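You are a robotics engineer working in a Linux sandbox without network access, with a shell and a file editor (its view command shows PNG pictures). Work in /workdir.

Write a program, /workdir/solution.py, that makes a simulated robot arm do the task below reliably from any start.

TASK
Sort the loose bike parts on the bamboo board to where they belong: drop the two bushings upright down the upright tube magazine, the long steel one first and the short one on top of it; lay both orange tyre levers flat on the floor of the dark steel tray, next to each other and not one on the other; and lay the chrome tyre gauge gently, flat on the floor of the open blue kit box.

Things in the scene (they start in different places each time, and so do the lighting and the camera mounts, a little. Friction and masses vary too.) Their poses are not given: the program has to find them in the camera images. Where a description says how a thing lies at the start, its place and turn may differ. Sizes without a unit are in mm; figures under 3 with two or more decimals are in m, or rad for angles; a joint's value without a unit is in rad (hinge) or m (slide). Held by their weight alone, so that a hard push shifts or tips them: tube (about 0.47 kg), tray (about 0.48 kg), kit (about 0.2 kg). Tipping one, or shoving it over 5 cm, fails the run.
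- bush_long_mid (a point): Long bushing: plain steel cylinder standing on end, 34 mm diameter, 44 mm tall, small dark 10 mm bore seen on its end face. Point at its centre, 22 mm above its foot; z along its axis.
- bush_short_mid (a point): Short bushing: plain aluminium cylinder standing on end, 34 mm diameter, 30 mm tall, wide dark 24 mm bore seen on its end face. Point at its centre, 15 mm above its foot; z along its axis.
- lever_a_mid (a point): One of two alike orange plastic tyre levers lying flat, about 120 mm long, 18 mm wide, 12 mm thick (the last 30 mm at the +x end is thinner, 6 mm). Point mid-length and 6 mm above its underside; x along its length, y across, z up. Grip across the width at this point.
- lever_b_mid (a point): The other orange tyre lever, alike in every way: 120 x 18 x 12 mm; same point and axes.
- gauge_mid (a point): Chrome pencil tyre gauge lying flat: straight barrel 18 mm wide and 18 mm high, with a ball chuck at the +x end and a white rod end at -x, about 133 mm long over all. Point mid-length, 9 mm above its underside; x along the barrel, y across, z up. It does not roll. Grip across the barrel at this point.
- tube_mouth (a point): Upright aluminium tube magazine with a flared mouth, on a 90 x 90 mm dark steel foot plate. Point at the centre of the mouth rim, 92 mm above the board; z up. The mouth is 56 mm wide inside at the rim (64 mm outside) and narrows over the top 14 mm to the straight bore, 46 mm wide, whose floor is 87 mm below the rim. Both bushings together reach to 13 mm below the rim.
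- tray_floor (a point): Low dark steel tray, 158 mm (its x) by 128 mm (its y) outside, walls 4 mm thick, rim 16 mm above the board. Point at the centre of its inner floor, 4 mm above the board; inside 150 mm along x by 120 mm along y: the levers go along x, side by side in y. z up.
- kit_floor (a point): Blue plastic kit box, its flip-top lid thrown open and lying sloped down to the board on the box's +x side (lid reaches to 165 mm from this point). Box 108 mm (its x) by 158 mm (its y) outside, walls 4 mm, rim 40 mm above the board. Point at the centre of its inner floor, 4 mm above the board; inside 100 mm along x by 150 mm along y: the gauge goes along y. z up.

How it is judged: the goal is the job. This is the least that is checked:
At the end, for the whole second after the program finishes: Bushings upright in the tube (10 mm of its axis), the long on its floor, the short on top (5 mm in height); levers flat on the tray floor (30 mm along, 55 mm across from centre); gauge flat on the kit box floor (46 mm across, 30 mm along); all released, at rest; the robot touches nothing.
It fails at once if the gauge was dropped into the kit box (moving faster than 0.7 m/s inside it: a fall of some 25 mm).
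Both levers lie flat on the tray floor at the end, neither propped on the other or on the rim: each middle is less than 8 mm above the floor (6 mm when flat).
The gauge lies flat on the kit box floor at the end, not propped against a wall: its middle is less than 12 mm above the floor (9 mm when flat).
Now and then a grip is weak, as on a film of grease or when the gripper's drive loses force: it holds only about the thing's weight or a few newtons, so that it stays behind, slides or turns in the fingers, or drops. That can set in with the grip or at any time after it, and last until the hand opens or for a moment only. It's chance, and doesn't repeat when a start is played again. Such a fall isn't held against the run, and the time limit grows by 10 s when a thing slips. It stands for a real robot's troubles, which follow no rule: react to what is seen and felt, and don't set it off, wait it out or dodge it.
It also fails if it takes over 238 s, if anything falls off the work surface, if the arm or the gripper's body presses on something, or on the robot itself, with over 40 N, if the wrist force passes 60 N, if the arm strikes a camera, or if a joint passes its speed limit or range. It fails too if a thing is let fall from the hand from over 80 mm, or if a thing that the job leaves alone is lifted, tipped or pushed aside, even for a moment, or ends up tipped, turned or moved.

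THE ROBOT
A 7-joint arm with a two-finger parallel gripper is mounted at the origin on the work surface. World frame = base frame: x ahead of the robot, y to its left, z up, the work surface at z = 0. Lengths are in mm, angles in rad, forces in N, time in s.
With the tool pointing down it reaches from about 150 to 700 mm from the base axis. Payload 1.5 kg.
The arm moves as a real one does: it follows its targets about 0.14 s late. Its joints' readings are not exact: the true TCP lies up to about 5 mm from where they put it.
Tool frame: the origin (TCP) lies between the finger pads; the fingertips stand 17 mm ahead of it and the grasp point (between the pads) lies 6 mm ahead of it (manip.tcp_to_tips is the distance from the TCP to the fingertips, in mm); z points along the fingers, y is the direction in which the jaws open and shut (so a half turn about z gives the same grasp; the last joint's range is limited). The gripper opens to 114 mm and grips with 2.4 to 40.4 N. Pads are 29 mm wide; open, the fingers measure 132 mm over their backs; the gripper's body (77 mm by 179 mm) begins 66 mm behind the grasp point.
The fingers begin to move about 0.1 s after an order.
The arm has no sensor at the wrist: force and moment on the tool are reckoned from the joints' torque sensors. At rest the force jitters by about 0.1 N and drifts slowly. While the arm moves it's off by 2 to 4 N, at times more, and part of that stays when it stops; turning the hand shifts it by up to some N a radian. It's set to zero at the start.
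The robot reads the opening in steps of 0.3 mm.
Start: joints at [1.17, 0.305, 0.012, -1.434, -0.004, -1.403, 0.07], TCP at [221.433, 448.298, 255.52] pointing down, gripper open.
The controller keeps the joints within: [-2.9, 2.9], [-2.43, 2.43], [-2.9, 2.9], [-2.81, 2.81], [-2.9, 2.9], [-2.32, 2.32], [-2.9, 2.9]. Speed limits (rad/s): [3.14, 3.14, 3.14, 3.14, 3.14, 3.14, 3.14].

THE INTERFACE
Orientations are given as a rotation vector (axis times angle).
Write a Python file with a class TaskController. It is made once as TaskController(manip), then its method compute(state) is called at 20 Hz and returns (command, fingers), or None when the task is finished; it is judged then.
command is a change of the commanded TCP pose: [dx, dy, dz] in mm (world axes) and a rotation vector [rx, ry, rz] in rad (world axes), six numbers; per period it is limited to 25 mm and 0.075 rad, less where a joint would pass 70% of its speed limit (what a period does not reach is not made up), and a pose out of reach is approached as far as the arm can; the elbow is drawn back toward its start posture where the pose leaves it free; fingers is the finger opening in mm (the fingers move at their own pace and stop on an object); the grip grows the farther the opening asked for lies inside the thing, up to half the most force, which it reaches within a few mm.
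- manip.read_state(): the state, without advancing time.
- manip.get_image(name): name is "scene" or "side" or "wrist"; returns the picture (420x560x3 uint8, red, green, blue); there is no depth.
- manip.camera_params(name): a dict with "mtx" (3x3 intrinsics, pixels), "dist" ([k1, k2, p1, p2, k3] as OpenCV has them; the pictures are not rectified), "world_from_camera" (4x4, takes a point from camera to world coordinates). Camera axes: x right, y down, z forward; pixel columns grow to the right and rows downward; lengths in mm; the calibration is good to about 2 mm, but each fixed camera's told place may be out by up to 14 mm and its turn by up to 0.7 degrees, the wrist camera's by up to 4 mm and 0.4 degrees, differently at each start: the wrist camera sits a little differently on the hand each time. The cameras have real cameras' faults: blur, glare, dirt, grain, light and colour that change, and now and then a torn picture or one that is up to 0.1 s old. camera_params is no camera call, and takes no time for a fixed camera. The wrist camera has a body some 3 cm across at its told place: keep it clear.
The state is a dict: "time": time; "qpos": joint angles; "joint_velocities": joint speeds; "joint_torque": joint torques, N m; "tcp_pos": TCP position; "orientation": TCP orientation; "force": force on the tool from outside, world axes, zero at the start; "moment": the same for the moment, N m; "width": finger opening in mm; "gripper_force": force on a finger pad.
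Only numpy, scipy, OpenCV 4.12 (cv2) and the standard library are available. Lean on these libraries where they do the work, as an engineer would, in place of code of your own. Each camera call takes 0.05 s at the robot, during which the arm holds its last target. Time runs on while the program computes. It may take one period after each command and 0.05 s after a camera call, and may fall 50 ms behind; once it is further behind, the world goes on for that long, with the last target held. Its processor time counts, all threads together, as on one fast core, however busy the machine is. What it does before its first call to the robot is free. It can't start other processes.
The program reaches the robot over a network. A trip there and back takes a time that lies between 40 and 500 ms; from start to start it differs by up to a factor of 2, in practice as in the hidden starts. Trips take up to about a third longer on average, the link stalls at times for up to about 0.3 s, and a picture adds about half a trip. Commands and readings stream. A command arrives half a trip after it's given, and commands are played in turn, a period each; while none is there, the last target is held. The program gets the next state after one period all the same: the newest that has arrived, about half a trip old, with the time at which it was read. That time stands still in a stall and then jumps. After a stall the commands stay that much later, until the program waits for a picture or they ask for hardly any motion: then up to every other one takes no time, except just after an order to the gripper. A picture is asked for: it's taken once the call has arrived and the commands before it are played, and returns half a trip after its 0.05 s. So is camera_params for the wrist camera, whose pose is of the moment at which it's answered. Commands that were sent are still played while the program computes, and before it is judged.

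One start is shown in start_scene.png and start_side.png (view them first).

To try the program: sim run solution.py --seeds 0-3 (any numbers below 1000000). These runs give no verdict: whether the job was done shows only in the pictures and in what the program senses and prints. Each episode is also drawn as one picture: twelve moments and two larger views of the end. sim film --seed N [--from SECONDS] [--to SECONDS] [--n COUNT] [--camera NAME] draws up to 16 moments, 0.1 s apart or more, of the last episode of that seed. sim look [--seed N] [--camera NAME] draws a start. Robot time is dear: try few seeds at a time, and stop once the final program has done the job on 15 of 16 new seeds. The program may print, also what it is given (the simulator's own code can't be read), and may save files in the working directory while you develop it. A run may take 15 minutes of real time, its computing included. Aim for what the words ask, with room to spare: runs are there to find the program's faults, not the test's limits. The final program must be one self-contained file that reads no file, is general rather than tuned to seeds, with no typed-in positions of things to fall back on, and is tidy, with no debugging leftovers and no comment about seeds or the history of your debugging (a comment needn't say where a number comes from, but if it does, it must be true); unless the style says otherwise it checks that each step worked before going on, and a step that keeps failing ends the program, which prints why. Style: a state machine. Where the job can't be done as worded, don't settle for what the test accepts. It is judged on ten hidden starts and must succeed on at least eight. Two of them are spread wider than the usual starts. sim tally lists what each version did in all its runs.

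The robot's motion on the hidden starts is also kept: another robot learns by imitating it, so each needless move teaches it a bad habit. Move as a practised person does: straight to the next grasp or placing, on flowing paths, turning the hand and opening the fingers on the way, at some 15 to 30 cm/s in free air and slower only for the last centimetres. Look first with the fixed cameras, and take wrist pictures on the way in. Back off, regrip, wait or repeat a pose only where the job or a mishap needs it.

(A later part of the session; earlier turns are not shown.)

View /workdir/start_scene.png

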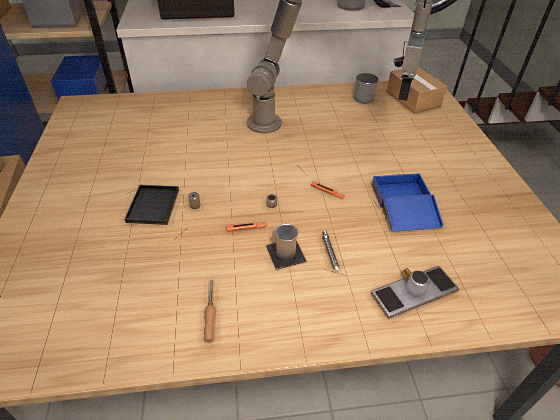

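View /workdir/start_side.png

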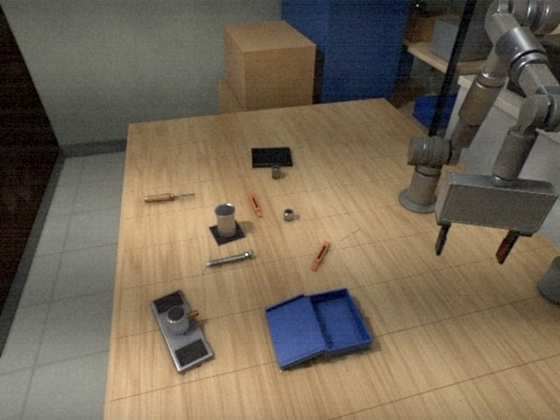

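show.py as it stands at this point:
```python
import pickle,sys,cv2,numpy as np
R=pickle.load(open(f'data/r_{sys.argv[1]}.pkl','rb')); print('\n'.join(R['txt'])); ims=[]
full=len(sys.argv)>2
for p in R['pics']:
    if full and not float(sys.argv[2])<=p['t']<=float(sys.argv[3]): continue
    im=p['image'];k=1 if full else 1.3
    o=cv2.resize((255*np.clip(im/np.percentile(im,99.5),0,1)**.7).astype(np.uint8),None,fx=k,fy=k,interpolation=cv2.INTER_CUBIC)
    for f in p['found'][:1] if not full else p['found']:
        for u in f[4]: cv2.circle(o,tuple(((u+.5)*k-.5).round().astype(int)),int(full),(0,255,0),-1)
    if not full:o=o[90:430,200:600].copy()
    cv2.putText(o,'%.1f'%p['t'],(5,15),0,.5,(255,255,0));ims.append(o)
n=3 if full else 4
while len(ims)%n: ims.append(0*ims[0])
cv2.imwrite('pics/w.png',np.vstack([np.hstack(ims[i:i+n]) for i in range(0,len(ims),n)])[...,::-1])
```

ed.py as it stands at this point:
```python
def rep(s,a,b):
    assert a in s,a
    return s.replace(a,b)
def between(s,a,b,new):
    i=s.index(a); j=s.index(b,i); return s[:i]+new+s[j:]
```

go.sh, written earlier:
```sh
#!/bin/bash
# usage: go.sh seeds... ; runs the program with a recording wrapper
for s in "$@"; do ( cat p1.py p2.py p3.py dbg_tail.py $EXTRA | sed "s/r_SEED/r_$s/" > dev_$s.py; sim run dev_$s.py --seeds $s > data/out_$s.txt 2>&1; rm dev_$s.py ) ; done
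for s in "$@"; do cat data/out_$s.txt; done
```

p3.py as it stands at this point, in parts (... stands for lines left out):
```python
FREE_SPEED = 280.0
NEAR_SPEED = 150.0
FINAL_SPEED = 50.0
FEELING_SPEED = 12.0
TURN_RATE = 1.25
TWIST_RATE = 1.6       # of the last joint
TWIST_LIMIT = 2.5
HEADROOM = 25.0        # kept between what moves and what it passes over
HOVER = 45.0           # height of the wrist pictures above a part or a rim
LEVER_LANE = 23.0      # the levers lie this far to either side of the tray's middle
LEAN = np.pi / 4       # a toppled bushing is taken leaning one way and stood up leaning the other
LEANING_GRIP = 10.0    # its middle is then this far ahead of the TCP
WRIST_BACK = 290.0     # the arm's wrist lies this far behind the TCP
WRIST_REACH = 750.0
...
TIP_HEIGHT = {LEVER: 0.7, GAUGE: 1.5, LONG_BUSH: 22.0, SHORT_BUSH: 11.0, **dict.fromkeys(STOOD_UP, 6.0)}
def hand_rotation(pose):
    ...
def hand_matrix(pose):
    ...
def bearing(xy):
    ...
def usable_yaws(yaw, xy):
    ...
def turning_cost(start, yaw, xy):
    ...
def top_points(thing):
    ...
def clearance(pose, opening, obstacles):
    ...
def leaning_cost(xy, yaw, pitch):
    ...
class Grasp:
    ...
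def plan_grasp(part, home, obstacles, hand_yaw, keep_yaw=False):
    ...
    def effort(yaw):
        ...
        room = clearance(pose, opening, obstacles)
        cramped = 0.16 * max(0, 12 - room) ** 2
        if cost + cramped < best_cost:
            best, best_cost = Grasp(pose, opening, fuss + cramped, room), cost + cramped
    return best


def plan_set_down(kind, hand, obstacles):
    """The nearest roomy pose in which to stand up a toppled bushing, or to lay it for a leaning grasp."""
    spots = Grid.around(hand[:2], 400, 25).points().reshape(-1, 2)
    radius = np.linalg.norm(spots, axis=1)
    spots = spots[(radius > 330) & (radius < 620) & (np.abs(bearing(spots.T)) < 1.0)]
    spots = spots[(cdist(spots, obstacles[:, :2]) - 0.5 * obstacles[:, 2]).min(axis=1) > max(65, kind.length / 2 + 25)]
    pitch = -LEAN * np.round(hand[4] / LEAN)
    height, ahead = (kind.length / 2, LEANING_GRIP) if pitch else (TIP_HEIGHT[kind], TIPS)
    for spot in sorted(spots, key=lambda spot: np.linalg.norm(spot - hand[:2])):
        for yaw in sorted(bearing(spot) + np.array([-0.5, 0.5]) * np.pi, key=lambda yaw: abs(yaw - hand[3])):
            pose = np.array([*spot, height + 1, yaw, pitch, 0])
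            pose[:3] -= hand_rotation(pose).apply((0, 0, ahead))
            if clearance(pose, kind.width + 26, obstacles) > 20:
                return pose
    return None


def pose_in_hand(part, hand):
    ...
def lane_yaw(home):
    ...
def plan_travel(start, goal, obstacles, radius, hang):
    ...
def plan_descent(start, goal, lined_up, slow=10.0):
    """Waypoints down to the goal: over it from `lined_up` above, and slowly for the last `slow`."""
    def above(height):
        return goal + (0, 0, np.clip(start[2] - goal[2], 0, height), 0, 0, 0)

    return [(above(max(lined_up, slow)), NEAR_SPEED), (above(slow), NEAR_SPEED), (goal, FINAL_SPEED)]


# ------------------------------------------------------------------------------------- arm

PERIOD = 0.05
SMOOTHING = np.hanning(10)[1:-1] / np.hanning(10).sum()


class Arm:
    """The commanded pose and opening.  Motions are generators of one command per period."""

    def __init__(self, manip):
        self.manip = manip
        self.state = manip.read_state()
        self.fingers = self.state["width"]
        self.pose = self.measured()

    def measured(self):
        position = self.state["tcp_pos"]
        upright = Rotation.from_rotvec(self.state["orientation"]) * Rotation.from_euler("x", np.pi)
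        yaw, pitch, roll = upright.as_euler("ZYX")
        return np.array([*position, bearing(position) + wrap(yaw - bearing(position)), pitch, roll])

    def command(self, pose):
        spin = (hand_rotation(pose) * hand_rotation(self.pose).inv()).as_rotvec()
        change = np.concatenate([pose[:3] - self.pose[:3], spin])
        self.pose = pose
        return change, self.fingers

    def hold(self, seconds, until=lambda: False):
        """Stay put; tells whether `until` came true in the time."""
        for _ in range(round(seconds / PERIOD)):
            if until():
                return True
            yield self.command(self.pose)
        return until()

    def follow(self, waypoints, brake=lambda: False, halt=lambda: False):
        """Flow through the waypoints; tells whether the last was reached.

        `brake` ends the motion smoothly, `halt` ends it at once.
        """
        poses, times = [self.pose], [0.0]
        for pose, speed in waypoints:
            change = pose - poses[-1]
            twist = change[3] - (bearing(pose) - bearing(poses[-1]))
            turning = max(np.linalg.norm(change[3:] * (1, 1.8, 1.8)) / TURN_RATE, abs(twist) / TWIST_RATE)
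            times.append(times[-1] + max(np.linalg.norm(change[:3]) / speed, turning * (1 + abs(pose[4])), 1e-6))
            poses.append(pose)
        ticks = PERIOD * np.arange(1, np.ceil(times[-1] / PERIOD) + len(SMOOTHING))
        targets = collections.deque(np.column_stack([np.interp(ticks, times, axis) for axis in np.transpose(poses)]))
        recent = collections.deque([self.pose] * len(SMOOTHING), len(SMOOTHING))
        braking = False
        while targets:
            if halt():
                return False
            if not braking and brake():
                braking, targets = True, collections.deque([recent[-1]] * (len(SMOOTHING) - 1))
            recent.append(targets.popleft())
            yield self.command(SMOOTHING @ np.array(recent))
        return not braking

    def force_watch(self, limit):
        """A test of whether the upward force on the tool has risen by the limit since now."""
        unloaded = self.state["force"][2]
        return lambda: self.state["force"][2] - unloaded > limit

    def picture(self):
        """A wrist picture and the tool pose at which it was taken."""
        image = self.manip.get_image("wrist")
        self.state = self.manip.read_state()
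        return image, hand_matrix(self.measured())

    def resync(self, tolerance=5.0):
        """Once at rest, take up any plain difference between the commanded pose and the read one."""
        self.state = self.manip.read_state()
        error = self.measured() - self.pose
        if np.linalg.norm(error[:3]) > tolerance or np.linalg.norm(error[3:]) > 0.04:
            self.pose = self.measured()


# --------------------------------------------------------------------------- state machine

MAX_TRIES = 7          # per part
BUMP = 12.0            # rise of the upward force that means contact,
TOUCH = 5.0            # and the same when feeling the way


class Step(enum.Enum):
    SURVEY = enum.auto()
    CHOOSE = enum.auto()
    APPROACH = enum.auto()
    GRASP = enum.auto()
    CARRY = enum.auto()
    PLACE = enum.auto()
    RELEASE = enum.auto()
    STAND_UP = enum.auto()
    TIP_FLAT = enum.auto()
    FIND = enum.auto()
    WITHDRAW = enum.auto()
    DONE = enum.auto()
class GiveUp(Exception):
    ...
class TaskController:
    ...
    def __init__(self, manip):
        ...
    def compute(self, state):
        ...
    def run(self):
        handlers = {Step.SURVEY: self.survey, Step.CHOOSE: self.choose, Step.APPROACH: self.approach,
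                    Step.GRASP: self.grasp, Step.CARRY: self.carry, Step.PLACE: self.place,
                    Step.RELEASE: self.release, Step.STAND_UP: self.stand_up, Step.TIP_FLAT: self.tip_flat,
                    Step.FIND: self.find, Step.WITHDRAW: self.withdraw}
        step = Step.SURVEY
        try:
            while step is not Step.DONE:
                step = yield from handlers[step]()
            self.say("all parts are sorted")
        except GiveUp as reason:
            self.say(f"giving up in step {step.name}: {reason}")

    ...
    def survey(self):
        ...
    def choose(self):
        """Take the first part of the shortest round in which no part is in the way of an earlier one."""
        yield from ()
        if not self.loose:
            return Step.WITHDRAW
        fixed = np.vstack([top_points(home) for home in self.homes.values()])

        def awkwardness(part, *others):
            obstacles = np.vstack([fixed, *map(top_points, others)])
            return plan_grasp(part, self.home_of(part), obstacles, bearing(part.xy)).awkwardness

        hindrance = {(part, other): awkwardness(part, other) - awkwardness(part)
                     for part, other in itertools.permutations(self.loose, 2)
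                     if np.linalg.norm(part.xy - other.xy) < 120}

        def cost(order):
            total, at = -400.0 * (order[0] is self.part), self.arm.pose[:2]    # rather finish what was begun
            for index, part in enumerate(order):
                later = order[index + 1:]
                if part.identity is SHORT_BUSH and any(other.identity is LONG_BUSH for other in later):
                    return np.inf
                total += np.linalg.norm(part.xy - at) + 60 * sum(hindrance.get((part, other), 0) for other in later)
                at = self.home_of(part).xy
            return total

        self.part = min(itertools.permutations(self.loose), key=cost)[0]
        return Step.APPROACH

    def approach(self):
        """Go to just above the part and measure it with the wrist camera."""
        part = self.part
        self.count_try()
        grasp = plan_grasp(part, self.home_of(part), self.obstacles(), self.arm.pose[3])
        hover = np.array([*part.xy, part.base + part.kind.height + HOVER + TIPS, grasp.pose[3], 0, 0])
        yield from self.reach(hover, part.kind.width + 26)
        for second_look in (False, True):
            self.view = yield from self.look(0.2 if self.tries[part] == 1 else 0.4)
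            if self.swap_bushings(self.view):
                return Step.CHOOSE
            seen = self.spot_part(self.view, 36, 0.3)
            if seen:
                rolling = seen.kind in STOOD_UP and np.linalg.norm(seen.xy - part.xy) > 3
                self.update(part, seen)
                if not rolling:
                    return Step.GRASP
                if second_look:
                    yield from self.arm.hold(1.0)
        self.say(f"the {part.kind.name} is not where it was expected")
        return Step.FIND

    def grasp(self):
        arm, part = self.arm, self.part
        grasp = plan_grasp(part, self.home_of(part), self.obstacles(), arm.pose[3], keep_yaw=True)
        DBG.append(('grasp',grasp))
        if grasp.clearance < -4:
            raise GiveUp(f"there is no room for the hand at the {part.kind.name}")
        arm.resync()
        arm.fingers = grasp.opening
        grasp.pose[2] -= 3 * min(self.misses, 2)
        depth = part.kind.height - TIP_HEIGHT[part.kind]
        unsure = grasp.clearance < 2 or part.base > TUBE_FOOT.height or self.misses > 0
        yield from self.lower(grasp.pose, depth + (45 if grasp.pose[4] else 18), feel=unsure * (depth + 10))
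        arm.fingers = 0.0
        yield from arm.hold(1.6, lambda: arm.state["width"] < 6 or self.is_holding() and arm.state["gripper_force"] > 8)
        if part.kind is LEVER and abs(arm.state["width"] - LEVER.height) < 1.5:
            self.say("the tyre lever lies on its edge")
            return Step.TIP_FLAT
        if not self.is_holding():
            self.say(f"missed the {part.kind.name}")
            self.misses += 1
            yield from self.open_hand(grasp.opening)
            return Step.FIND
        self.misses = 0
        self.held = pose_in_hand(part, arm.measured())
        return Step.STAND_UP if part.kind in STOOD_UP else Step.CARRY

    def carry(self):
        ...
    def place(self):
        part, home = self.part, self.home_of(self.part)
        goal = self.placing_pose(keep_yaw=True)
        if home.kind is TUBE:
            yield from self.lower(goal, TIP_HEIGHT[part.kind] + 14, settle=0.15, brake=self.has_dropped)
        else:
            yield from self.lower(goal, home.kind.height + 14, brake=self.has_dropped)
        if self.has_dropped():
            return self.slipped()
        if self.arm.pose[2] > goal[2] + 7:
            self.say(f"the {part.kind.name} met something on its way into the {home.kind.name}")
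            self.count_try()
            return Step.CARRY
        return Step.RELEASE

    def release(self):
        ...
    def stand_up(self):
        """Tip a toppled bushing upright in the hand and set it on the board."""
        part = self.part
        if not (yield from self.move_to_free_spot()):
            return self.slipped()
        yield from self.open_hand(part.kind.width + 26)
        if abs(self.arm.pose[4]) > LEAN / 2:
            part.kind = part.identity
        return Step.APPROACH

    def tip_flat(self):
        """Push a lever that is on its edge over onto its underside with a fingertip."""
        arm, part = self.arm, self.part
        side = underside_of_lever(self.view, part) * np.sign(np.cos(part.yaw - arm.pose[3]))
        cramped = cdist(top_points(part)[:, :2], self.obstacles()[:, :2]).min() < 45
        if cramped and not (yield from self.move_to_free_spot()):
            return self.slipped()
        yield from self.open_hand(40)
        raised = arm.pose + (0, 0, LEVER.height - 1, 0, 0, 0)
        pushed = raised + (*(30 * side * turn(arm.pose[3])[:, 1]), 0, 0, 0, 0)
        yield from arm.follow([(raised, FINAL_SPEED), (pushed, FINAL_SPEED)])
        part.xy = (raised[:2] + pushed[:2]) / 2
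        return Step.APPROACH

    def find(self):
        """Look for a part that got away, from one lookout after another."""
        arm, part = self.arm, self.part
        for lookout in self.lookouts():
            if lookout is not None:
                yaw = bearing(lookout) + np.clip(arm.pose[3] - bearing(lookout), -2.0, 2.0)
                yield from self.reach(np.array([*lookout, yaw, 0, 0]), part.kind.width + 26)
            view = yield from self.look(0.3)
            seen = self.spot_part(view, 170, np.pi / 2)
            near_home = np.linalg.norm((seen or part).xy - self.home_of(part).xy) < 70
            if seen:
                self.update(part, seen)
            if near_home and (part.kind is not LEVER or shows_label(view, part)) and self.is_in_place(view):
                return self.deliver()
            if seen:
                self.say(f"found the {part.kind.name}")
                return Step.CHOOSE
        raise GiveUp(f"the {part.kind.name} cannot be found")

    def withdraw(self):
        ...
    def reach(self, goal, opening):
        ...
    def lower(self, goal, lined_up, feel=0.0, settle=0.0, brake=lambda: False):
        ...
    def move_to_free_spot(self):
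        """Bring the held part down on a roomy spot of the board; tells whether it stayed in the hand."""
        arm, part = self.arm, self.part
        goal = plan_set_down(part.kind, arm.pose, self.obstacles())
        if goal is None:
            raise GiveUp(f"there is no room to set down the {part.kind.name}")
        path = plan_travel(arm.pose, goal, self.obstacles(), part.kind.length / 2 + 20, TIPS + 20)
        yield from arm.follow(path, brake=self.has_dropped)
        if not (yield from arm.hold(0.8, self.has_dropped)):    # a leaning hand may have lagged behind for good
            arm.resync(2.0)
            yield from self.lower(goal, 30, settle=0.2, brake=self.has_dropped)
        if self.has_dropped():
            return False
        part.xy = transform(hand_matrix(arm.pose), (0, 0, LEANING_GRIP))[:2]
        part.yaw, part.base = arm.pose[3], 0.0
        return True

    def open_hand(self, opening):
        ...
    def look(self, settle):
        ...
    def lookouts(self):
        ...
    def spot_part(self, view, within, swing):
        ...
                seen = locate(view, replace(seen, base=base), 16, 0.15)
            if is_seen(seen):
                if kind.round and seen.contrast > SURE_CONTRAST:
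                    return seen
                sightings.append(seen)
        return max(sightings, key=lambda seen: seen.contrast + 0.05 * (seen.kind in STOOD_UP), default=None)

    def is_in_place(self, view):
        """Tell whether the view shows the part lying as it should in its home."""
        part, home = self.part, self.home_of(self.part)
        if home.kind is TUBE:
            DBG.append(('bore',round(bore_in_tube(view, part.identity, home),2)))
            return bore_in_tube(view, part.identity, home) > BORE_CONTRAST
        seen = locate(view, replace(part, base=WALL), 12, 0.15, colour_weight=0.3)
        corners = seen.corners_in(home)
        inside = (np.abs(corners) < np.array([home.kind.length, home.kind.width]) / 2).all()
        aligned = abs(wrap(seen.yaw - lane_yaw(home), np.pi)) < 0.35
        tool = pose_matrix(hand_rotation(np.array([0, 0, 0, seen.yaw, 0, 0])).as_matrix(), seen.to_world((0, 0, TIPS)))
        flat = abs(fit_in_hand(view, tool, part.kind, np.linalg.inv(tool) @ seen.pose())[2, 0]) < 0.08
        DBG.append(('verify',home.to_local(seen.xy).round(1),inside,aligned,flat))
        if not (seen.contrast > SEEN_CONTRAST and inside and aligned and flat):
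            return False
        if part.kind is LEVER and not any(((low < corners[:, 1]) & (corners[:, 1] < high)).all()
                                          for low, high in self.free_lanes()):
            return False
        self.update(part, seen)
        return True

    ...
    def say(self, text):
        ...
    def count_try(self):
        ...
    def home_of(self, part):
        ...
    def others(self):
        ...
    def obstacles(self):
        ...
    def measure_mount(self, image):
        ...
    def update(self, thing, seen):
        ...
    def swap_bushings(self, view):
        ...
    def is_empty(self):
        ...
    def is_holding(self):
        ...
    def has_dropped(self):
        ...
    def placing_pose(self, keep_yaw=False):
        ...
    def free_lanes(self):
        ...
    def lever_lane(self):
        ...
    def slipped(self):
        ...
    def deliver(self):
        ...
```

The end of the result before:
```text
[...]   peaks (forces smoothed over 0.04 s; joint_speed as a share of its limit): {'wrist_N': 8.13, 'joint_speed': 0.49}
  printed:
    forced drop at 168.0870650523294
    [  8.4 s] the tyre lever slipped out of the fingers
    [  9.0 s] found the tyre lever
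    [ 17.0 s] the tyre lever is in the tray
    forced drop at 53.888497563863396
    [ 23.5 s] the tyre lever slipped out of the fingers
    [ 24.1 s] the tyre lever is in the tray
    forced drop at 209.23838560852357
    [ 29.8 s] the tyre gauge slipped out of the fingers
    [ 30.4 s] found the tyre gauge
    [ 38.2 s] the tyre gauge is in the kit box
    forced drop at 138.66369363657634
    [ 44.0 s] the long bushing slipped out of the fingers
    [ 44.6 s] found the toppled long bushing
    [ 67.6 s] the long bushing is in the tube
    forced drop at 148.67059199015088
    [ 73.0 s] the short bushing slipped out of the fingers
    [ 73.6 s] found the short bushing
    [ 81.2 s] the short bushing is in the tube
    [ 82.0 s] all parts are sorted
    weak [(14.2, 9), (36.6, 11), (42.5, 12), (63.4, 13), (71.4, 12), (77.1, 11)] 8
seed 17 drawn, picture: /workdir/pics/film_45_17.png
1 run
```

```bash
cd /workdir; python3 show.py 9 60 105 | awk '$1>60'; cp pics/w.png pics/w2.png;  python3 show.py 22 57 135 | awk '$1>26'; sim film --seed 9 --from 64.5 --to 67.5 --n 12 --camera wrist
```

View /workdir/pics/w2.png

View /workdir/pics/w.png

```text
61.3 ('tyre lever', ([3.7, 4.5]), 0.04, 'col 0.53 con 0.37') ('grasp', Grasp(pose=([631.13, -26.68,  17.7 ,   0.52,   0.  ,   0.  ]), opening=26, awkwardness=22.00580640697298, clearance=3.3016501539900616)) ('sync', ([-0.28, -0.02, -0.24]))
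64.4 ** the tyre lever lies on its edge ('under', [4.986138807305126, 1.1724469456485416, 0.6479229597080982])
66.8 ('sync', ([ 0.16,  3.84, -0.49]))
71.2 ('tyre lever', ([ 4.3, 12.3]), -0.22, 'col 0.59 con 0.33') ('grasp', Grasp(pose=([595.68, -86.86,  17.7 ,   1.18,   0.  ,   0.  ]), opening=40, awkwardness=0.0, clearance=64.76543103972163)) ('sync', ([-0.45, -3.29,  0.31]))
74.3 ** the tyre lever lies on its edge ('under', [-2.739710721255726, -2.6369553275185726, -4.969210681929542])
76.1 ('sync', ([-0.74, -4.9 ,  0.15]))
80.4 ('tyre lever', ([2.3, 5.2]), -0.05, 'col 0.57 con 0.31') ('grasp', Grasp(pose=([ 583.26, -103.92,   17.7 ,    1.33,    0.  ,    0.  ]), opening=40, awkwardness=0.0, clearance=87.17934221156732)) ('sync', ([0.11, 0.99, 0.23]))
83.5 ** the tyre lever lies on its edge ('under', [-2.8943330639464993, -2.6536001625082624, -4.822256014020372])
85.2 ('sync', ([0.03, 1.07, 0.04]))
89.6 ('tyre lever', ([ 1. , -1.8]), -0.01, 'col 0.56 con 0.31') ('grasp', Grasp(pose=([ 569.51, -103.07,   17.7 ,    1.38,    0.  ,    0.  ]), opening=40, awkwardness=0.0, clearance=89.01167581410627)) ('sync', ([0.07, 1.02, 0.24]))
92.7 ** the tyre lever lies on its edge ('under', [-2.586559602285687, -2.137424814263586, -4.156197246767379])
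94.3 ('sync', ([0.11, 1.06, 0.02]))
98.8 ('tyre lever', ([ 1.3, -0. ]), -0.01, 'col 0.57 con 0.32') ('grasp', Grasp(pose=([ 556.08, -100.41,   17.7 ,    1.38,    0.  ,    0.  ]), opening=40, awkwardness=0.0, clearance=73.5712289686147)) ('sync', ([0.21, 0.97, 0.22]))
101.9 ** the tyre lever lies on its edge ('under', [-2.6148798131440962, -2.0997411131128656, -4.230245269594743])
105.1 ('tyre lever', ([1. , 0.3]), 0.02, 'col 0.59 con 0.33') ('grasp', Grasp(pose=([542.37, -97.26,  17.7 ,   1.4 ,   0.  ,   0.  ]), opening=40, awkwardness=0.0, clearance=71.60848959036521)) ('sync', ([0.3 , 1.01, 0.21]))
108.2 ** the tyre lever lies on its edge ('under', [5.581229851268799, 2.2954978385971625, 1.285422261148764])
110.0 ** giving up in step APPROACH: the tyre lever is not in its place after 7 tries
26.8 ('long bushing', ([136.1, -38.1]), 0.0, 'col 0.74 con 0.28') ('long bushing', ([ 0.1, -0.1]), 0.0, 'col 0.75 con 0.27') ('toppled long bushing', ([151.8, -46.5]), 0.81, 'col 0.77 con 0.44') ('toppled long bushing', ([-0.1,  0.2]), -0.03, 'col 0.78 con 0.43') ** found the toppled long bushing
29.0 ('long bushing', ([ 17.5, -12.1]), -0.78, 'col 0.74 con 0.33') ('toppled long bushing', ([ 22.7, -16.1]), 0.05, 'col 0.79 con 0.47')
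29.9 ('long bushing', ([-5.6,  4.8]), -0.83, 'col 0.74 con 0.34') ('toppled long bushing', ([-0.7,  0.8]), -0.01, 'col 0.80 con 0.48') ('grasp', Grasp(pose=([643.48, 232.54,  24.07,   0.82,  -0.79,   0.  ]), opening=56, awkwardness=1.1889226076715702, clearance=9.274056805810636)) ('sync', ([ 0.14,  0.06, -0.84]))
39.2 ('sync', ([-0.67, -0.82, -0.61]))
44.1 ('long bushing', ([ 0.6, -4.1]), 1.34, 'col 0.95 con 0.53') ('grasp', Grasp(pose=([569.1 , 128.42,  39.  ,   1.8 ,   0.  ,   0.  ]), opening=56, awkwardness=0.0, clearance=44.23168339244229)) ('sync', ([-0.94,  1.43, -0.21]))
48.8 ('inhand', ([-1.9,  5.2,  0. ]), 0.65, ([0.  , 4.  , 0.08]), 0.67) ('tube', ([1.5, 0.4]), 0.0, 'col 0.15 con 0.69') ('sync', ([ 0.08, -0.08, -0.13]))
50.8 ('bore', 0.64) ** the long bushing is in the tube
53.1 ('tyre lever', ([-1., -0.]), -0.05, 'col 0.70 con 0.57') ('grasp', Grasp(pose=([472.91, 236.86,  17.7 ,   1.13,   0.  ,   0.  ]), opening=40, awkwardness=0.0, clearance=100.0)) ('sync', ([ 0.16, -0.06,  0.39]))
58.3 ** the tyre lever slipped out of the fingers
58.6 ('tyre lever', ([  4.4, -50.9]), -0.91, 'col 0.66 con 0.58') ('tyre lever', ([0., 0.]), 0.0, 'col 0.68 con 0.58') ** found the tyre lever
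60.5 ('tyre lever', ([-0.7,  1.3]), -0.0, 'col 0.72 con 0.59') ('grasp', Grasp(pose=([ 546.23, -274.84,   17.65,    0.22,    0.  ,   -0.08]), opening=26, awkwardness=54.850602674766826, clearance=-4.192321226967202)) ** giving up in step GRASP: there is no room for the hand at the tyre lever
picture: /workdir/pics/part_0_9.png
```

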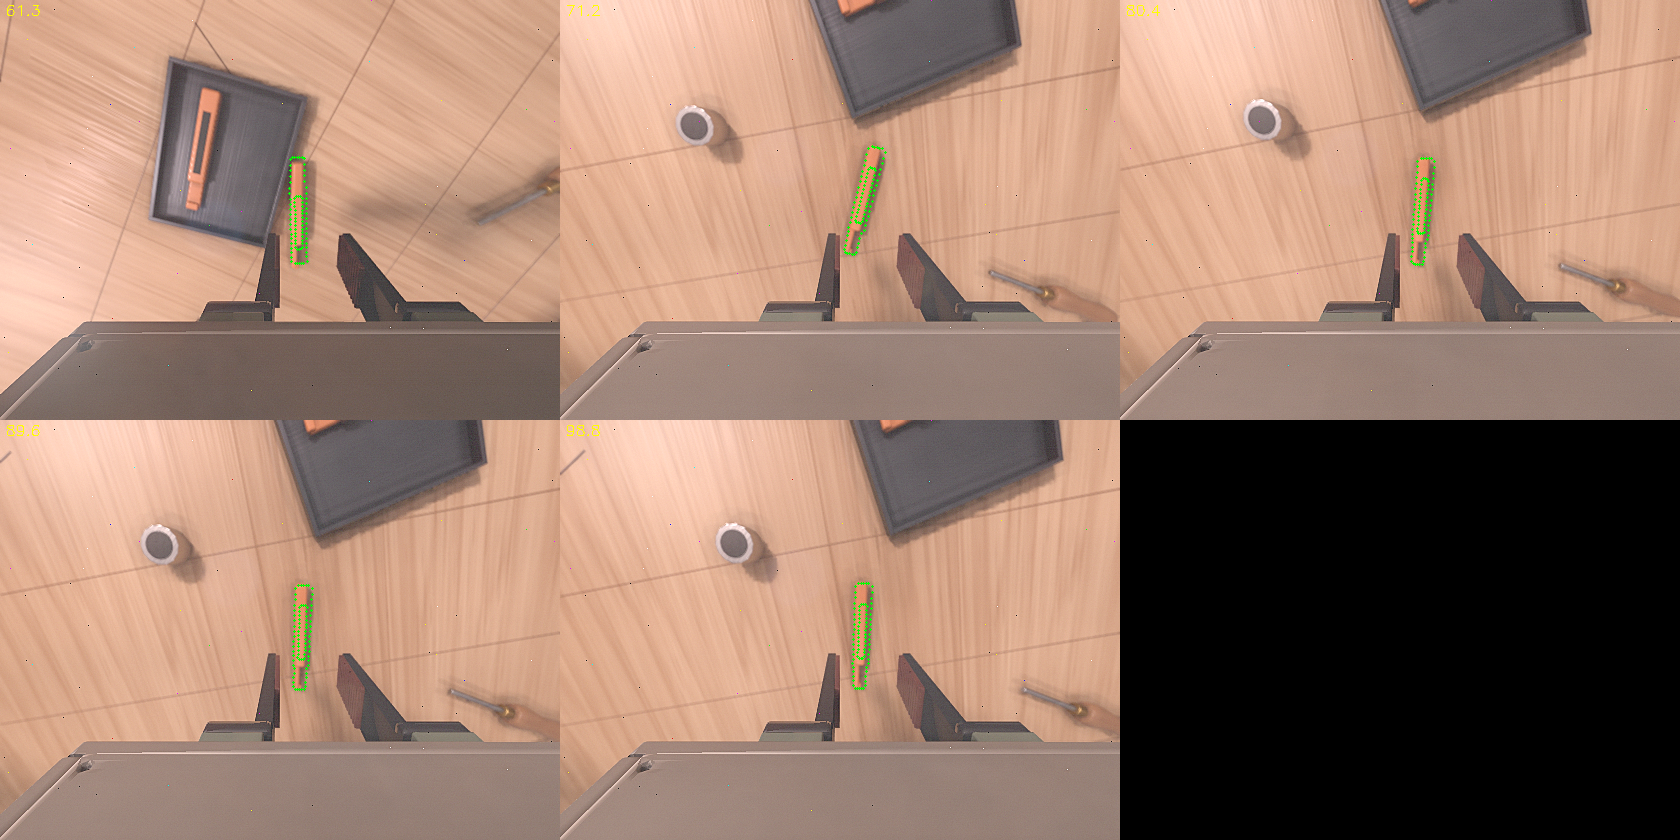

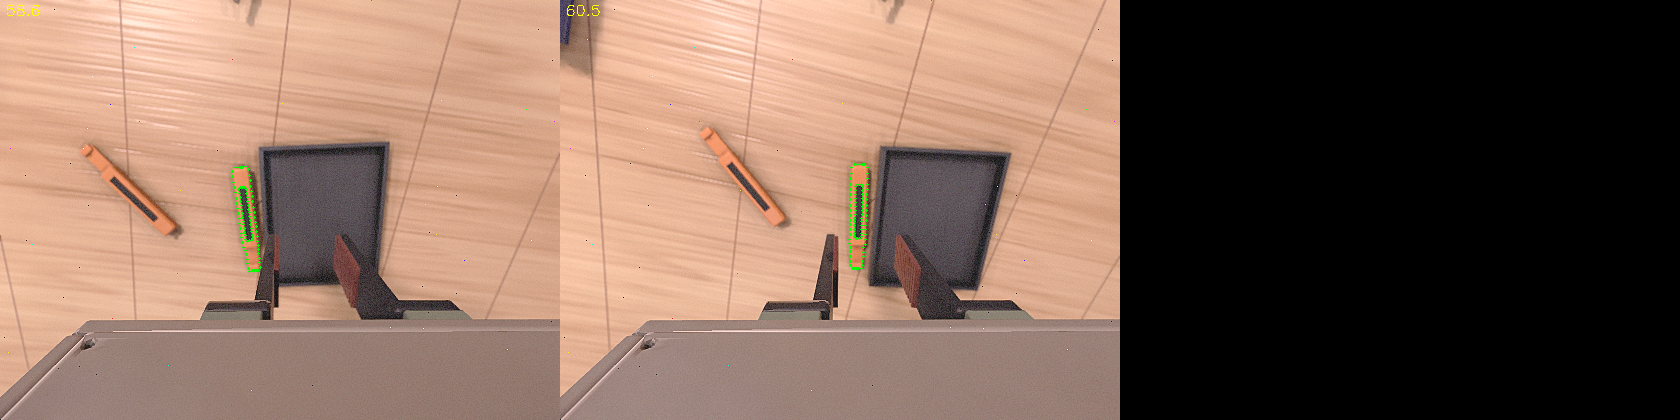

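```bash
cd /workdir; python3 - <<'E'
import pickle,numpy as np,re
np.set_printoptions(precision=1,suppress=True,linewidth=200)
L=pickle.load(open('/workdir/data/r_9.pkl','rb'))['log']
for st,p,f in L[::2]:
    if 74.3<st['time']<77.6: print('%.2f'%st['time'],p[:3],round(p[3],2),st['tcp_pos'],st['joint_velocities']*100,st['force'])
for s in (9,22,17,1,3,10):
    R=pickle.load(open(f'/workdir/data/r_{s}.pkl','rb'))
    print(s,np.array([np.linalg.norm(eval(m)) for m in re.findall(r"'sync', \((\[.*?\])",' '.join(R['txt']))]))
E
```

```text
74.33 [595.7 -86.9  17.7] 1.18 [595.6 -90.7  17.7] [-0.3 -0.   0.6 -0.  -0.4  0.2  0.3] [ 0.2 -1.4  0.8]
74.42 [595.7 -86.9  18.5] 1.18 [595.6 -90.7  17.6] [-0.3 -0.   0.3 -0.2 -0.4  0.1  0.2] [ 0.2 -1.3  0.8]
74.53 [595.7 -86.9  23.6] 1.18 [595.6 -90.7  17.6] [-0.2 -0.   0.5 -0.1 -0.4  0.   0.2] [ 0.5 -1.6  0.7]
74.62 [595.7 -86.9  36.1] 1.18 [595.6 -90.7  17.6] [-0.1 -0.1  0.4 -0.  -0.3  0.1  0.3] [ 0.3 -1.4  0.8]
74.72 [595.7 -86.9  54. ] 1.18 [595.6 -90.7  17.5] [-0.4 -0.   0.4  0.1 -0.3 -0.1  0.1] [ 0.3 -1.6  0.7]
74.83 [595.7 -87.   73.3] 1.18 [594.1 -90.4  18.2] [ -0.5  -5.1   0.9  -0.7   0.7 -20.9   0.4] [ 1.  -1.3 -2.4]
74.92 [595.7 -89.4  89.7] 1.2 [589.8 -90.   24.9] [ -0.7 -15.8   0.6   7.5   0.6 -22.    0.9] [-1.  -1.3 -2.7]
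75.03 [595.7 -97.   98.7] 1.26 [593.  -90.6  41. ] [ -0.8 -21.8   1.2  17.1  -0.5 -28.   -0.1] [-0.5 -0.3 -2.4]
75.12 [ 595.7 -106.3  100.9] 1.34 [594.7 -90.8  59.8] [ -1.3 -21.3   2.5  18.5  -0.6 -41.3   0.2] [-0.3 -0.4 -2.9]
75.23 [ 595.7 -111.1  101. ] 1.38 [594.4 -90.7  78.9] [ -8.8 -16.9   9.6  17.8   1.2 -36.1 -29.7] [-0.1  0.5 -2.1]
75.33 [ 595.7 -111.9  101. ] 1.39 [594.2 -95.5  91.5] [-20.3  -8.9  13.3  12.3  -9.3 -21.7 -64.5] [ 0.4  0.6 -1.9]
75.43 [ 595.7 -111.9  101. ] 1.39 [ 594.  -104.2   97.4] [-22.4  -2.3  13.3   5.8  -8.6  -9.4 -72.3] [-0.6  1.2 -1.2]
75.53 [ 595.7 -111.9  101. ] 1.39 [ 593.2 -112.9   98.9] [-19.    0.    7.4   2.2  -4.8  -3.4 -44.2] [-0.6  2.  -1.6]
75.62 [ 595.7 -111.9  101. ] 1.39 [ 592.4 -118.1   99.5] [ -3.7   0.3   3.3   1.6  -1.6   1.4 -15.7] [-0.3  1.5 -1.4]
75.73 [ 595.7 -111.9  101. ] 1.39 [ 594.  -115.8   99.9] [ 3.3 -0.1  0.6  1.7  0.7  0.1 -4. ] [-1.4 -0.1 -1.2]
75.83 [ 595.7 -111.9  101. ] 1.39 [ 594.9 -113.8  100.3] [ 1.  -0.1  1.9  1.1  3.  -0.4 -2.7] [-1.3 -0.7 -1.1]
75.93 [ 595.7 -111.9  101. ] 1.39 [ 595.  -114.6  100.6] [-2.  -0.4 -0.2  0.4 -0.3 -0.1 -0.5] [-0.8  0.5 -1.3]
76.03 [ 595.7 -111.9  101. ] 1.39 [ 595.1 -115.7  100.9] [-1.1 -0.2 -1.2  0.4  0.1  0.2  0.9] [-0.6  0.8 -1.2]
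76.12 [ 595.7 -111.9  101. ] 1.39 [ 594.9 -116.8  101.1] [-0.5 -0.1 -1.6  0.3  0.8  0.7  0. ] [-0.1  0.7 -1.3]
76.23 [ 595.  -116.7  100.1] 1.38 [ 595.1 -116.9  101.3] [ 1.6 -0.  -1.   0.2  0.9  0.5 -0.7] [-0.2  0.4 -1.5]
76.33 [ 595.  -116.1   94.2] 1.38 [ 595.3 -116.3  101.4] [ 1.5  0.1 -1.2  0.2  0.6  0.2 -0.3] [-0.3  0.3 -1.3]
76.42 [ 595.2 -115.    82.3] 1.38 [ 595.4 -115.9  101.5] [ 1.2  0.1 -1.1  0.1  0.5  0.4 -0.4] [-0.3  0.2 -1.3]
76.53 [ 595.4 -113.6   67.5] 1.38 [ 595.9 -115.7  101.5] [ 1.2  0.1 -1.1  0.1  0.3  4.4 -0.1] [-0.5  0.  -1.1]
76.63 [ 595.6 -112.5   52.6] 1.38 [ 598.4 -115.8  101.2] [ 1.9  1.3 -1.7 -3.7 -1.2 15.2 -0.3] [-1.2  0.  -0.4]
76.72 [ 595.7 -112.    38.8] 1.39 [ 599.3 -115.2   94.2] [  2.4  12.1  -1.3 -14.8   1.   23.4   0.2] [-0.2 -0.3  0.5]
76.83 [ 595.7 -111.9   28.4] 1.39 [ 597.5 -113.3   78.3] [  2.8  17.3  -1.3 -17.2  -0.3  31.2  -0.2] [-0.4  0.2  1.3]
76.93 [ 595.7 -111.9   22.3] 1.39 [ 597.1 -111.9   62.4] [  2.6  17.2  -1.5 -15.   -0.   30.8  -0.2] [-0.1 -0.   0.7]
77.03 [ 595.7 -111.9   19.6] 1.39 [ 597.1 -110.9   49. ] [  2.2  16.6  -1.7 -12.8   0.   28.2   1. ] [-0.  -0.7  1. ]
77.12 [ 595.7 -111.9   18.7] 1.39 [ 596.7 -110.    36.2] [ 1.7 13.4 -1.5 -9.3  0.  21.4  0.5] [-0.1  0.   0.9]
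77.22 [ 595.7 -111.9   18.7] 1.39 [ 596.5 -109.8   27.2] [ 1.   8.7 -1.4 -5.2 -0.8 13.4  0.2] [-0.4  0.8  0.1]
77.33 [ 595.7 -111.9   18.7] 1.39 [ 596.4 -110.    22. ] [ 0.1  4.1 -1.  -2.2  0.   6.5  0. ] [-0.4  1.6  0.7]
77.43 [ 595.7 -111.9   18.7] 1.39 [ 596.4 -110.5   20. ] [ 0.1  1.5 -0.9 -0.8 -0.1  2.4  0.1] [-0.4  1.8  0.5]
77.53 [ 595.7 -111.9   18.7] 1.39 [ 596.4 -110.8   19.4] [ 0.1  0.6 -0.6 -0.2  0.   0.7  0. ] [-0.5  1.9  0.8]
9 [3.8 0.3 0.7 0.9 0.1 0.7 0.1 0.3 1.3 1.6 2.9 0.4 3.9 3.3 5.  1.  1.1 1.1 1.1 1.  1.1]
22 [3.8 1.3 0.4 0.2 0.2 0.9 1.2 1.7 0.2 0.4]
17 [3.8 0.4 0.2 0.4 0.8 1.2 0.2 0.6 0.7 0.5 0.2 0.4 0.4 0.6 0.1 1.3]
1 [3.8 0.5 0.4 0.9 0.4 0.2 1.4 0.7 0.6 0.5 2.6]
3 [3.8 0.8 0.5 1.1 0.4 0.3 0.5 1.6 0.4 0.8 0.6]
10 [3.8 0.3 0.5 0.2 0.5 0.5 3.  1.7 1.2 0.7 1.7]
```

```bash
cd /workdir; python3 - <<'E'
from ed import *
s=open('p3.py').read()
s=rep(s,"tolerance=5.0","tolerance=7.0")
s=rep(s,'''        if not (yield from arm.hold(0.8, self.has_dropped)):    # a leaning hand may have lagged behind for good
            arm.resync(2.0)
            yield''','''        if goal[4]:    # a leaning hand may have fallen behind its commands
            yield from arm.hold(0.9, self.has_dropped)
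            arm.resync(4.5)
        if not self.has_dropped():
            yield''')
s=between(s,"        raised = arm.pose +","        return Step.APPROACH",'''        across = np.array([*(side * turn(arm.pose[3])[:, 1]), 0, 0, 0, 0])
        part.xy = arm.pose[:2] + 15 * across[:2]
        # The pad rises as it pushes, or its friction would hold the lever down.
        yield from arm.follow([(arm.pose + 6 * across, FINAL_SPEED),
                               (arm.pose + 30 * across + (0, 0, 21, 0, 0, 0), FINAL_SPEED)])
''')
s=rep(s,"def plan_set_down(",'''def plan_nudge(part, home, obstacles, hand_yaw):
    """The shortest push along a hemmed-in part that frees it: (hand's start, hand's end, part's shift) or None."""
    yaw = min(usable_yaws(part.yaw, part.xy), key=lambda yaw: abs(yaw - hand_yaw))
    run_up = 8
    for distance, sign, offset in itertools.product((30, 50, 75, 100, 125), (-1, 1), (0, -4, 4)):
        along, across = (sign * turn(part.yaw)).T
        behind = part.xy - (part.kind.length / 2 + 15 + run_up) * along + offset * across
        poses = [np.array([*(behind + travel * along), part.base + TIPS + 3, yaw, 0, 0])
                 for travel in np.linspace(0, distance + run_up, 8)]
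        moved = replace(part, xy=part.xy + distance * along)
        ahead = part.xy + np.linspace(part.kind.length / 2, part.kind.length / 2 + distance, 12)[:, None] * along
        if (min(clearance(pose, 0, obstacles) for pose in poses) > 2
                and cdist(ahead, obstacles[:, :2]).min() > part.kind.width / 2 - 2
                and max(np.linalg.norm(behind), np.linalg.norm(moved.xy)) < WORK_RADII[1]
                and plan_grasp(moved, home, obstacles, yaw).clearance > 3):
            return poses[0], poses[-1], distance * along
    return None


def plan_set_down(''')
s=rep(s,'''        if grasp.clearance < -4:
            raise GiveUp(f"there is no room for the hand at the {part.kind.name}")
''','''        if grasp.clearance < 0 and plan_nudge(part, self.home_of(part), self.obstacles(), arm.pose[3]):
            return Step.NUDGE
        if grasp.clearance < -4:
            raise GiveUp(f"there is no room for the hand at the {part.kind.name}")
''')
s=rep(s,"    def find(self)",'''    def nudge(self):
        """Push a hemmed-in part into the open with the closed fingers."""
        arm, part = self.arm, self.part
        start, end, shift = plan_nudge(part, self.home_of(part), self.obstacles(), arm.pose[3])
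        self.say(f"the {part.kind.name} is hemmed in")
        yield from self.reach(start, 1.0)
        yield from arm.hold(1.0, lambda: arm.state["width"] < 3)
        yield from self.lower(start, 45, feel=15)
        yield from arm.follow([(end, FINAL_SPEED)])
        part.xy = part.xy + shift
        return Step.APPROACH

    def find(self)''')
s=rep(s,"    TIP_FLAT = enum.auto()\n","    TIP_FLAT = enum.auto()\n    NUDGE = enum.auto()\n")
s=rep(s,"Step.FIND: self.find,","Step.NUDGE: self.nudge, Step.FIND: self.find,")
s=rep(s,'''TIP_HEIGHT[part.kind] + 14, settle=0.15, brake=self.has_dropped)
''','''TIP_HEIGHT[part.kind] + 14, settle=0.1, brake=self.has_dropped)
            yield from self.arm.hold(0.6, self.arm.has_arrived)
''')
s=rep(s,"    def force_watch(",'''    def has_arrived(self):
        return np.linalg.norm(self.state["tcp_pos"] - self.pose[:3]) < 2.5

    def force_watch(''')
s=rep(s,'''                if not rolling:
                    return''','''                if not rolling:
                    self.measure_neighbours()
                    return''')
s=rep(s,"    def is_in_place(",'''    def measure_neighbours(self):
        """Measure, in the picture of the part, the containers that stand close enough to hinder the hand."""
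        for home in self.homes.values():
            if cdist([self.part.xy], top_points(home)[:, :2]).min() < (95 if home.kind is TUBE else 45):
                seen = locate(self.view, home, 14, 0.15)
                if seen.contrast > SURE_CONTRAST:
                    self.update(home, seen)

    def is_in_place(''')
open('p3.py','w').write(s)
E
cat drop.py > drop2.py; cat >> drop2.py <<'E'
    def choose(s):
        s.loose=[p for p in s.loose if p.kind is LEVER]+[p for p in s.loose if p.kind is not LEVER]; s.at=s.rng.uniform(105,130)
        if not s.loose or s.loose[0].kind is not LEVER: return Step.WITHDRAW
        s.part=s.loose[0]; yield from (); return Step.APPROACH
E
EXTRA=drop2.py ./go.sh 9 22;  ./go.sh 20
```

```text
seed 9: ran (14.94 s, 2.32 s of it while the program computed)
  peaks (forces smoothed over 0.04 s; joint_speed as a share of its limit): {'wrist_N': 7.55, 'joint_speed': 0.24}
  printed:
    forced drop at 108.69882652814766
    [  8.8 s] the tyre lever slipped out of the fingers
    [ 10.3 s] found the tyre lever
    [ 12.2 s] giving up in step GRASP: there is no room for the hand at the tyre lever
    weak [] 0
seed 9 drawn, picture: /workdir/pics/film_46_9.png
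1 run
seed 22: ran (50.33 s, 3.08 s of it while the program computed)
  peaks (forces smoothed over 0.04 s; joint_speed as a share of its limit): {'wrist_N': 5.11, 'joint_speed': 0.22}
  printed:
    forced drop at 116.66841203835634
    [ 10.4 s] the tyre lever slipped out of the fingers
    [ 11.1 s] found the tyre lever
    [ 18.6 s] the tyre lever is in the tray
    forced drop at 127.6633317996092
    [ 27.2 s] the tyre lever slipped out of the fingers
    [ 28.0 s] found the tyre lever
    [ 30.0 s] the tyre lever is hemmed in
    [ 46.8 s] the tyre lever is in the tray
    [ 47.5 s] all parts are sorted
    weak [] 0
seed 22 drawn, picture: /workdir/pics/film_47_22.png
1 run
seed 20: ran (60.02 s, 2.08 s of it while the program computed)
  peaks (forces smoothed over 0.04 s; joint_speed as a share of its limit): {'wrist_N': 8.22, 'joint_speed': 0.48}
  printed:
    [ 12.0 s] the tyre gauge is in the kit box
    [ 20.7 s] the long bushing is in the tube
    [ 31.3 s] the tyre lever is in the tray
    [ 41.3 s] the tyre lever is in the tray
    [ 46.7 s] the short bushing slipped out of the fingers
    [ 47.4 s] found the short bushing
    [ 56.6 s] the short bushing is in the tube
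    [ 57.3 s] all parts are sorted
    weak [(16.1, 13), (45.6, 11), (50.7, 10)] 14
seed 20 drawn, picture: /workdir/pics/film_48_20.png
1 run
```

```bash
cd /workdir; python3 show.py 9 8 105 | awk '$1>8'; cp pics/w.png pics/w2.png; python3 show.py 20 | awk '$1>21'
```

View /workdir/pics/w2.png

View /workdir/pics/film_48_20.png

```text
8.8 ** the tyre lever slipped out of the fingers
9.9 ('mount', ([ 0.62, -2.12,  0.75]), 0.58) ('tyre lever', ([ 35.3, -21.1]), 0.43, 'col 0.61 con 0.57') ('tyre lever', ([0., 0.]), 0.0, 'col 0.62 con 0.57') ** found the tyre lever
11.9 ('tyre lever', ([-0.9,  1.2]), 0.0, 'col 0.62 con 0.57') ('tray', ([-0.3, -7.2]), -0.05, 'col 0.90 con 0.50') ('grasp', Grasp(pose=([612.68, 151.57,  17.7 ,   0.44,   0.  ,   0.  ]), opening=26, awkwardness=60.44037018425479, clearance=-5.772937676467343)) ** giving up in step GRASP: there is no room for the hand at the tyre lever
22.1 ('tyre lever', ([-4.7, -3.1]), 0.02, 'col 0.64 con 0.54') ('tube', ([-1.5,  2.5]), 0.0, 'col 0.80 con 0.61') ('grasp', Grasp(pose=([ 510.34, -287.85,   17.65,    0.57,    0.  ,   -0.08]), opening=40, awkwardness=8.565226461447676, clearance=6.102316947813492)) ('sync', ([-0.24, -0.33, -0.02]))
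29.1 ('inhand', ([1.2, 2.8, 0. ]), 0.72, ([ 1.12,  2.88, -0.04]), 0.72) ('tray', ([-4.1, -0.1]), -0.02, 'col 0.60 con 0.52') ('sync', ([ 0.56, -0.54, -0.03]))
30.9 ('tyre lever', ([1.9, 1.6]), 0.0, 'col 0.46 con 0.74') ('inhand', ([ 0.5, -1.2,  0. ]), 0.74, ([ 0.38, -0.88, -0.01]), 0.74) ('verify', ([ 2.2, 24.1]), True, True, True) ** the tyre lever is in the tray
34.0 ('tyre lever', ([ 1.2, -3.2]), 0.05, 'col 0.71 con 0.58') ('grasp', Grasp(pose=([524.45,  17.67,  17.7 ,  -1.13,   0.  ,   0.  ]), opening=40, awkwardness=0.0, clearance=45.71243529363104)) ('sync', ([-0.09,  0.38, -0.9 ]))
39.0 ('inhand', ([0.9, 3.2, 0. ]), 0.72, ([1.12, 3.25, 0.02]), 0.72) ('tray', ([ 1.1, -2.3]), 0.0, 'col 0.54 con 0.51') ('sync', ([ 2.28, -3.28, -0.03]))
40.9 ('tyre lever', ([0.6, 0.9]), 0.0, 'col 0.41 con 0.74') ('inhand', ([ 0.1, -0.2,  0. ]), 0.74, ([ 0.38, -0.12,  0.03]), 0.74) ('verify', ([  0.8, -22.3]), True, True, True) ** the tyre lever is in the tray
43.4 ('short bushing', ([4. , 2.1]), 0.0, 'col 0.96 con 0.63') ('grasp', Grasp(pose=([681.83, 189.48,  28.  ,   0.24,   0.  ,   0.  ]), opening=56, awkwardness=0.0, clearance=100.0)) ('sync', ([-0.39,  1.96,  0.21]))
46.7 ** the short bushing slipped out of the fingers
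47.0 ('short bushing', ([ 0.8, -5.4]), 0.0, 'col 0.94 con 0.60') ('short bushing', ([0., 0.]), 0.0, 'col 0.96 con 0.60') ** found the short bushing
48.6 ('short bushing', ([0. , 6.1]), 0.0, 'col 0.96 con 0.65') ('grasp', Grasp(pose=([679.6 , 188.89,  28.  ,   0.24,   0.  ,   0.  ]), opening=56, awkwardness=0.0, clearance=100.0)) ('sync', ([ 0.12, -0.31, -0.03]))
54.1 ('inhand', ([-1.4,  5.2,  0. ]), 0.8, ([0.  , 4.38, 0.07]), 0.81) ('tube', ([ 2.2, -2.9]), 0.0, 'col 0.20 con 0.74') ('sync', ([0.28, 0.28, 0.  ]))
56.1 ('bore', 1.02) ** the short bushing is in the tube
57.3 ** all parts are sorted
```

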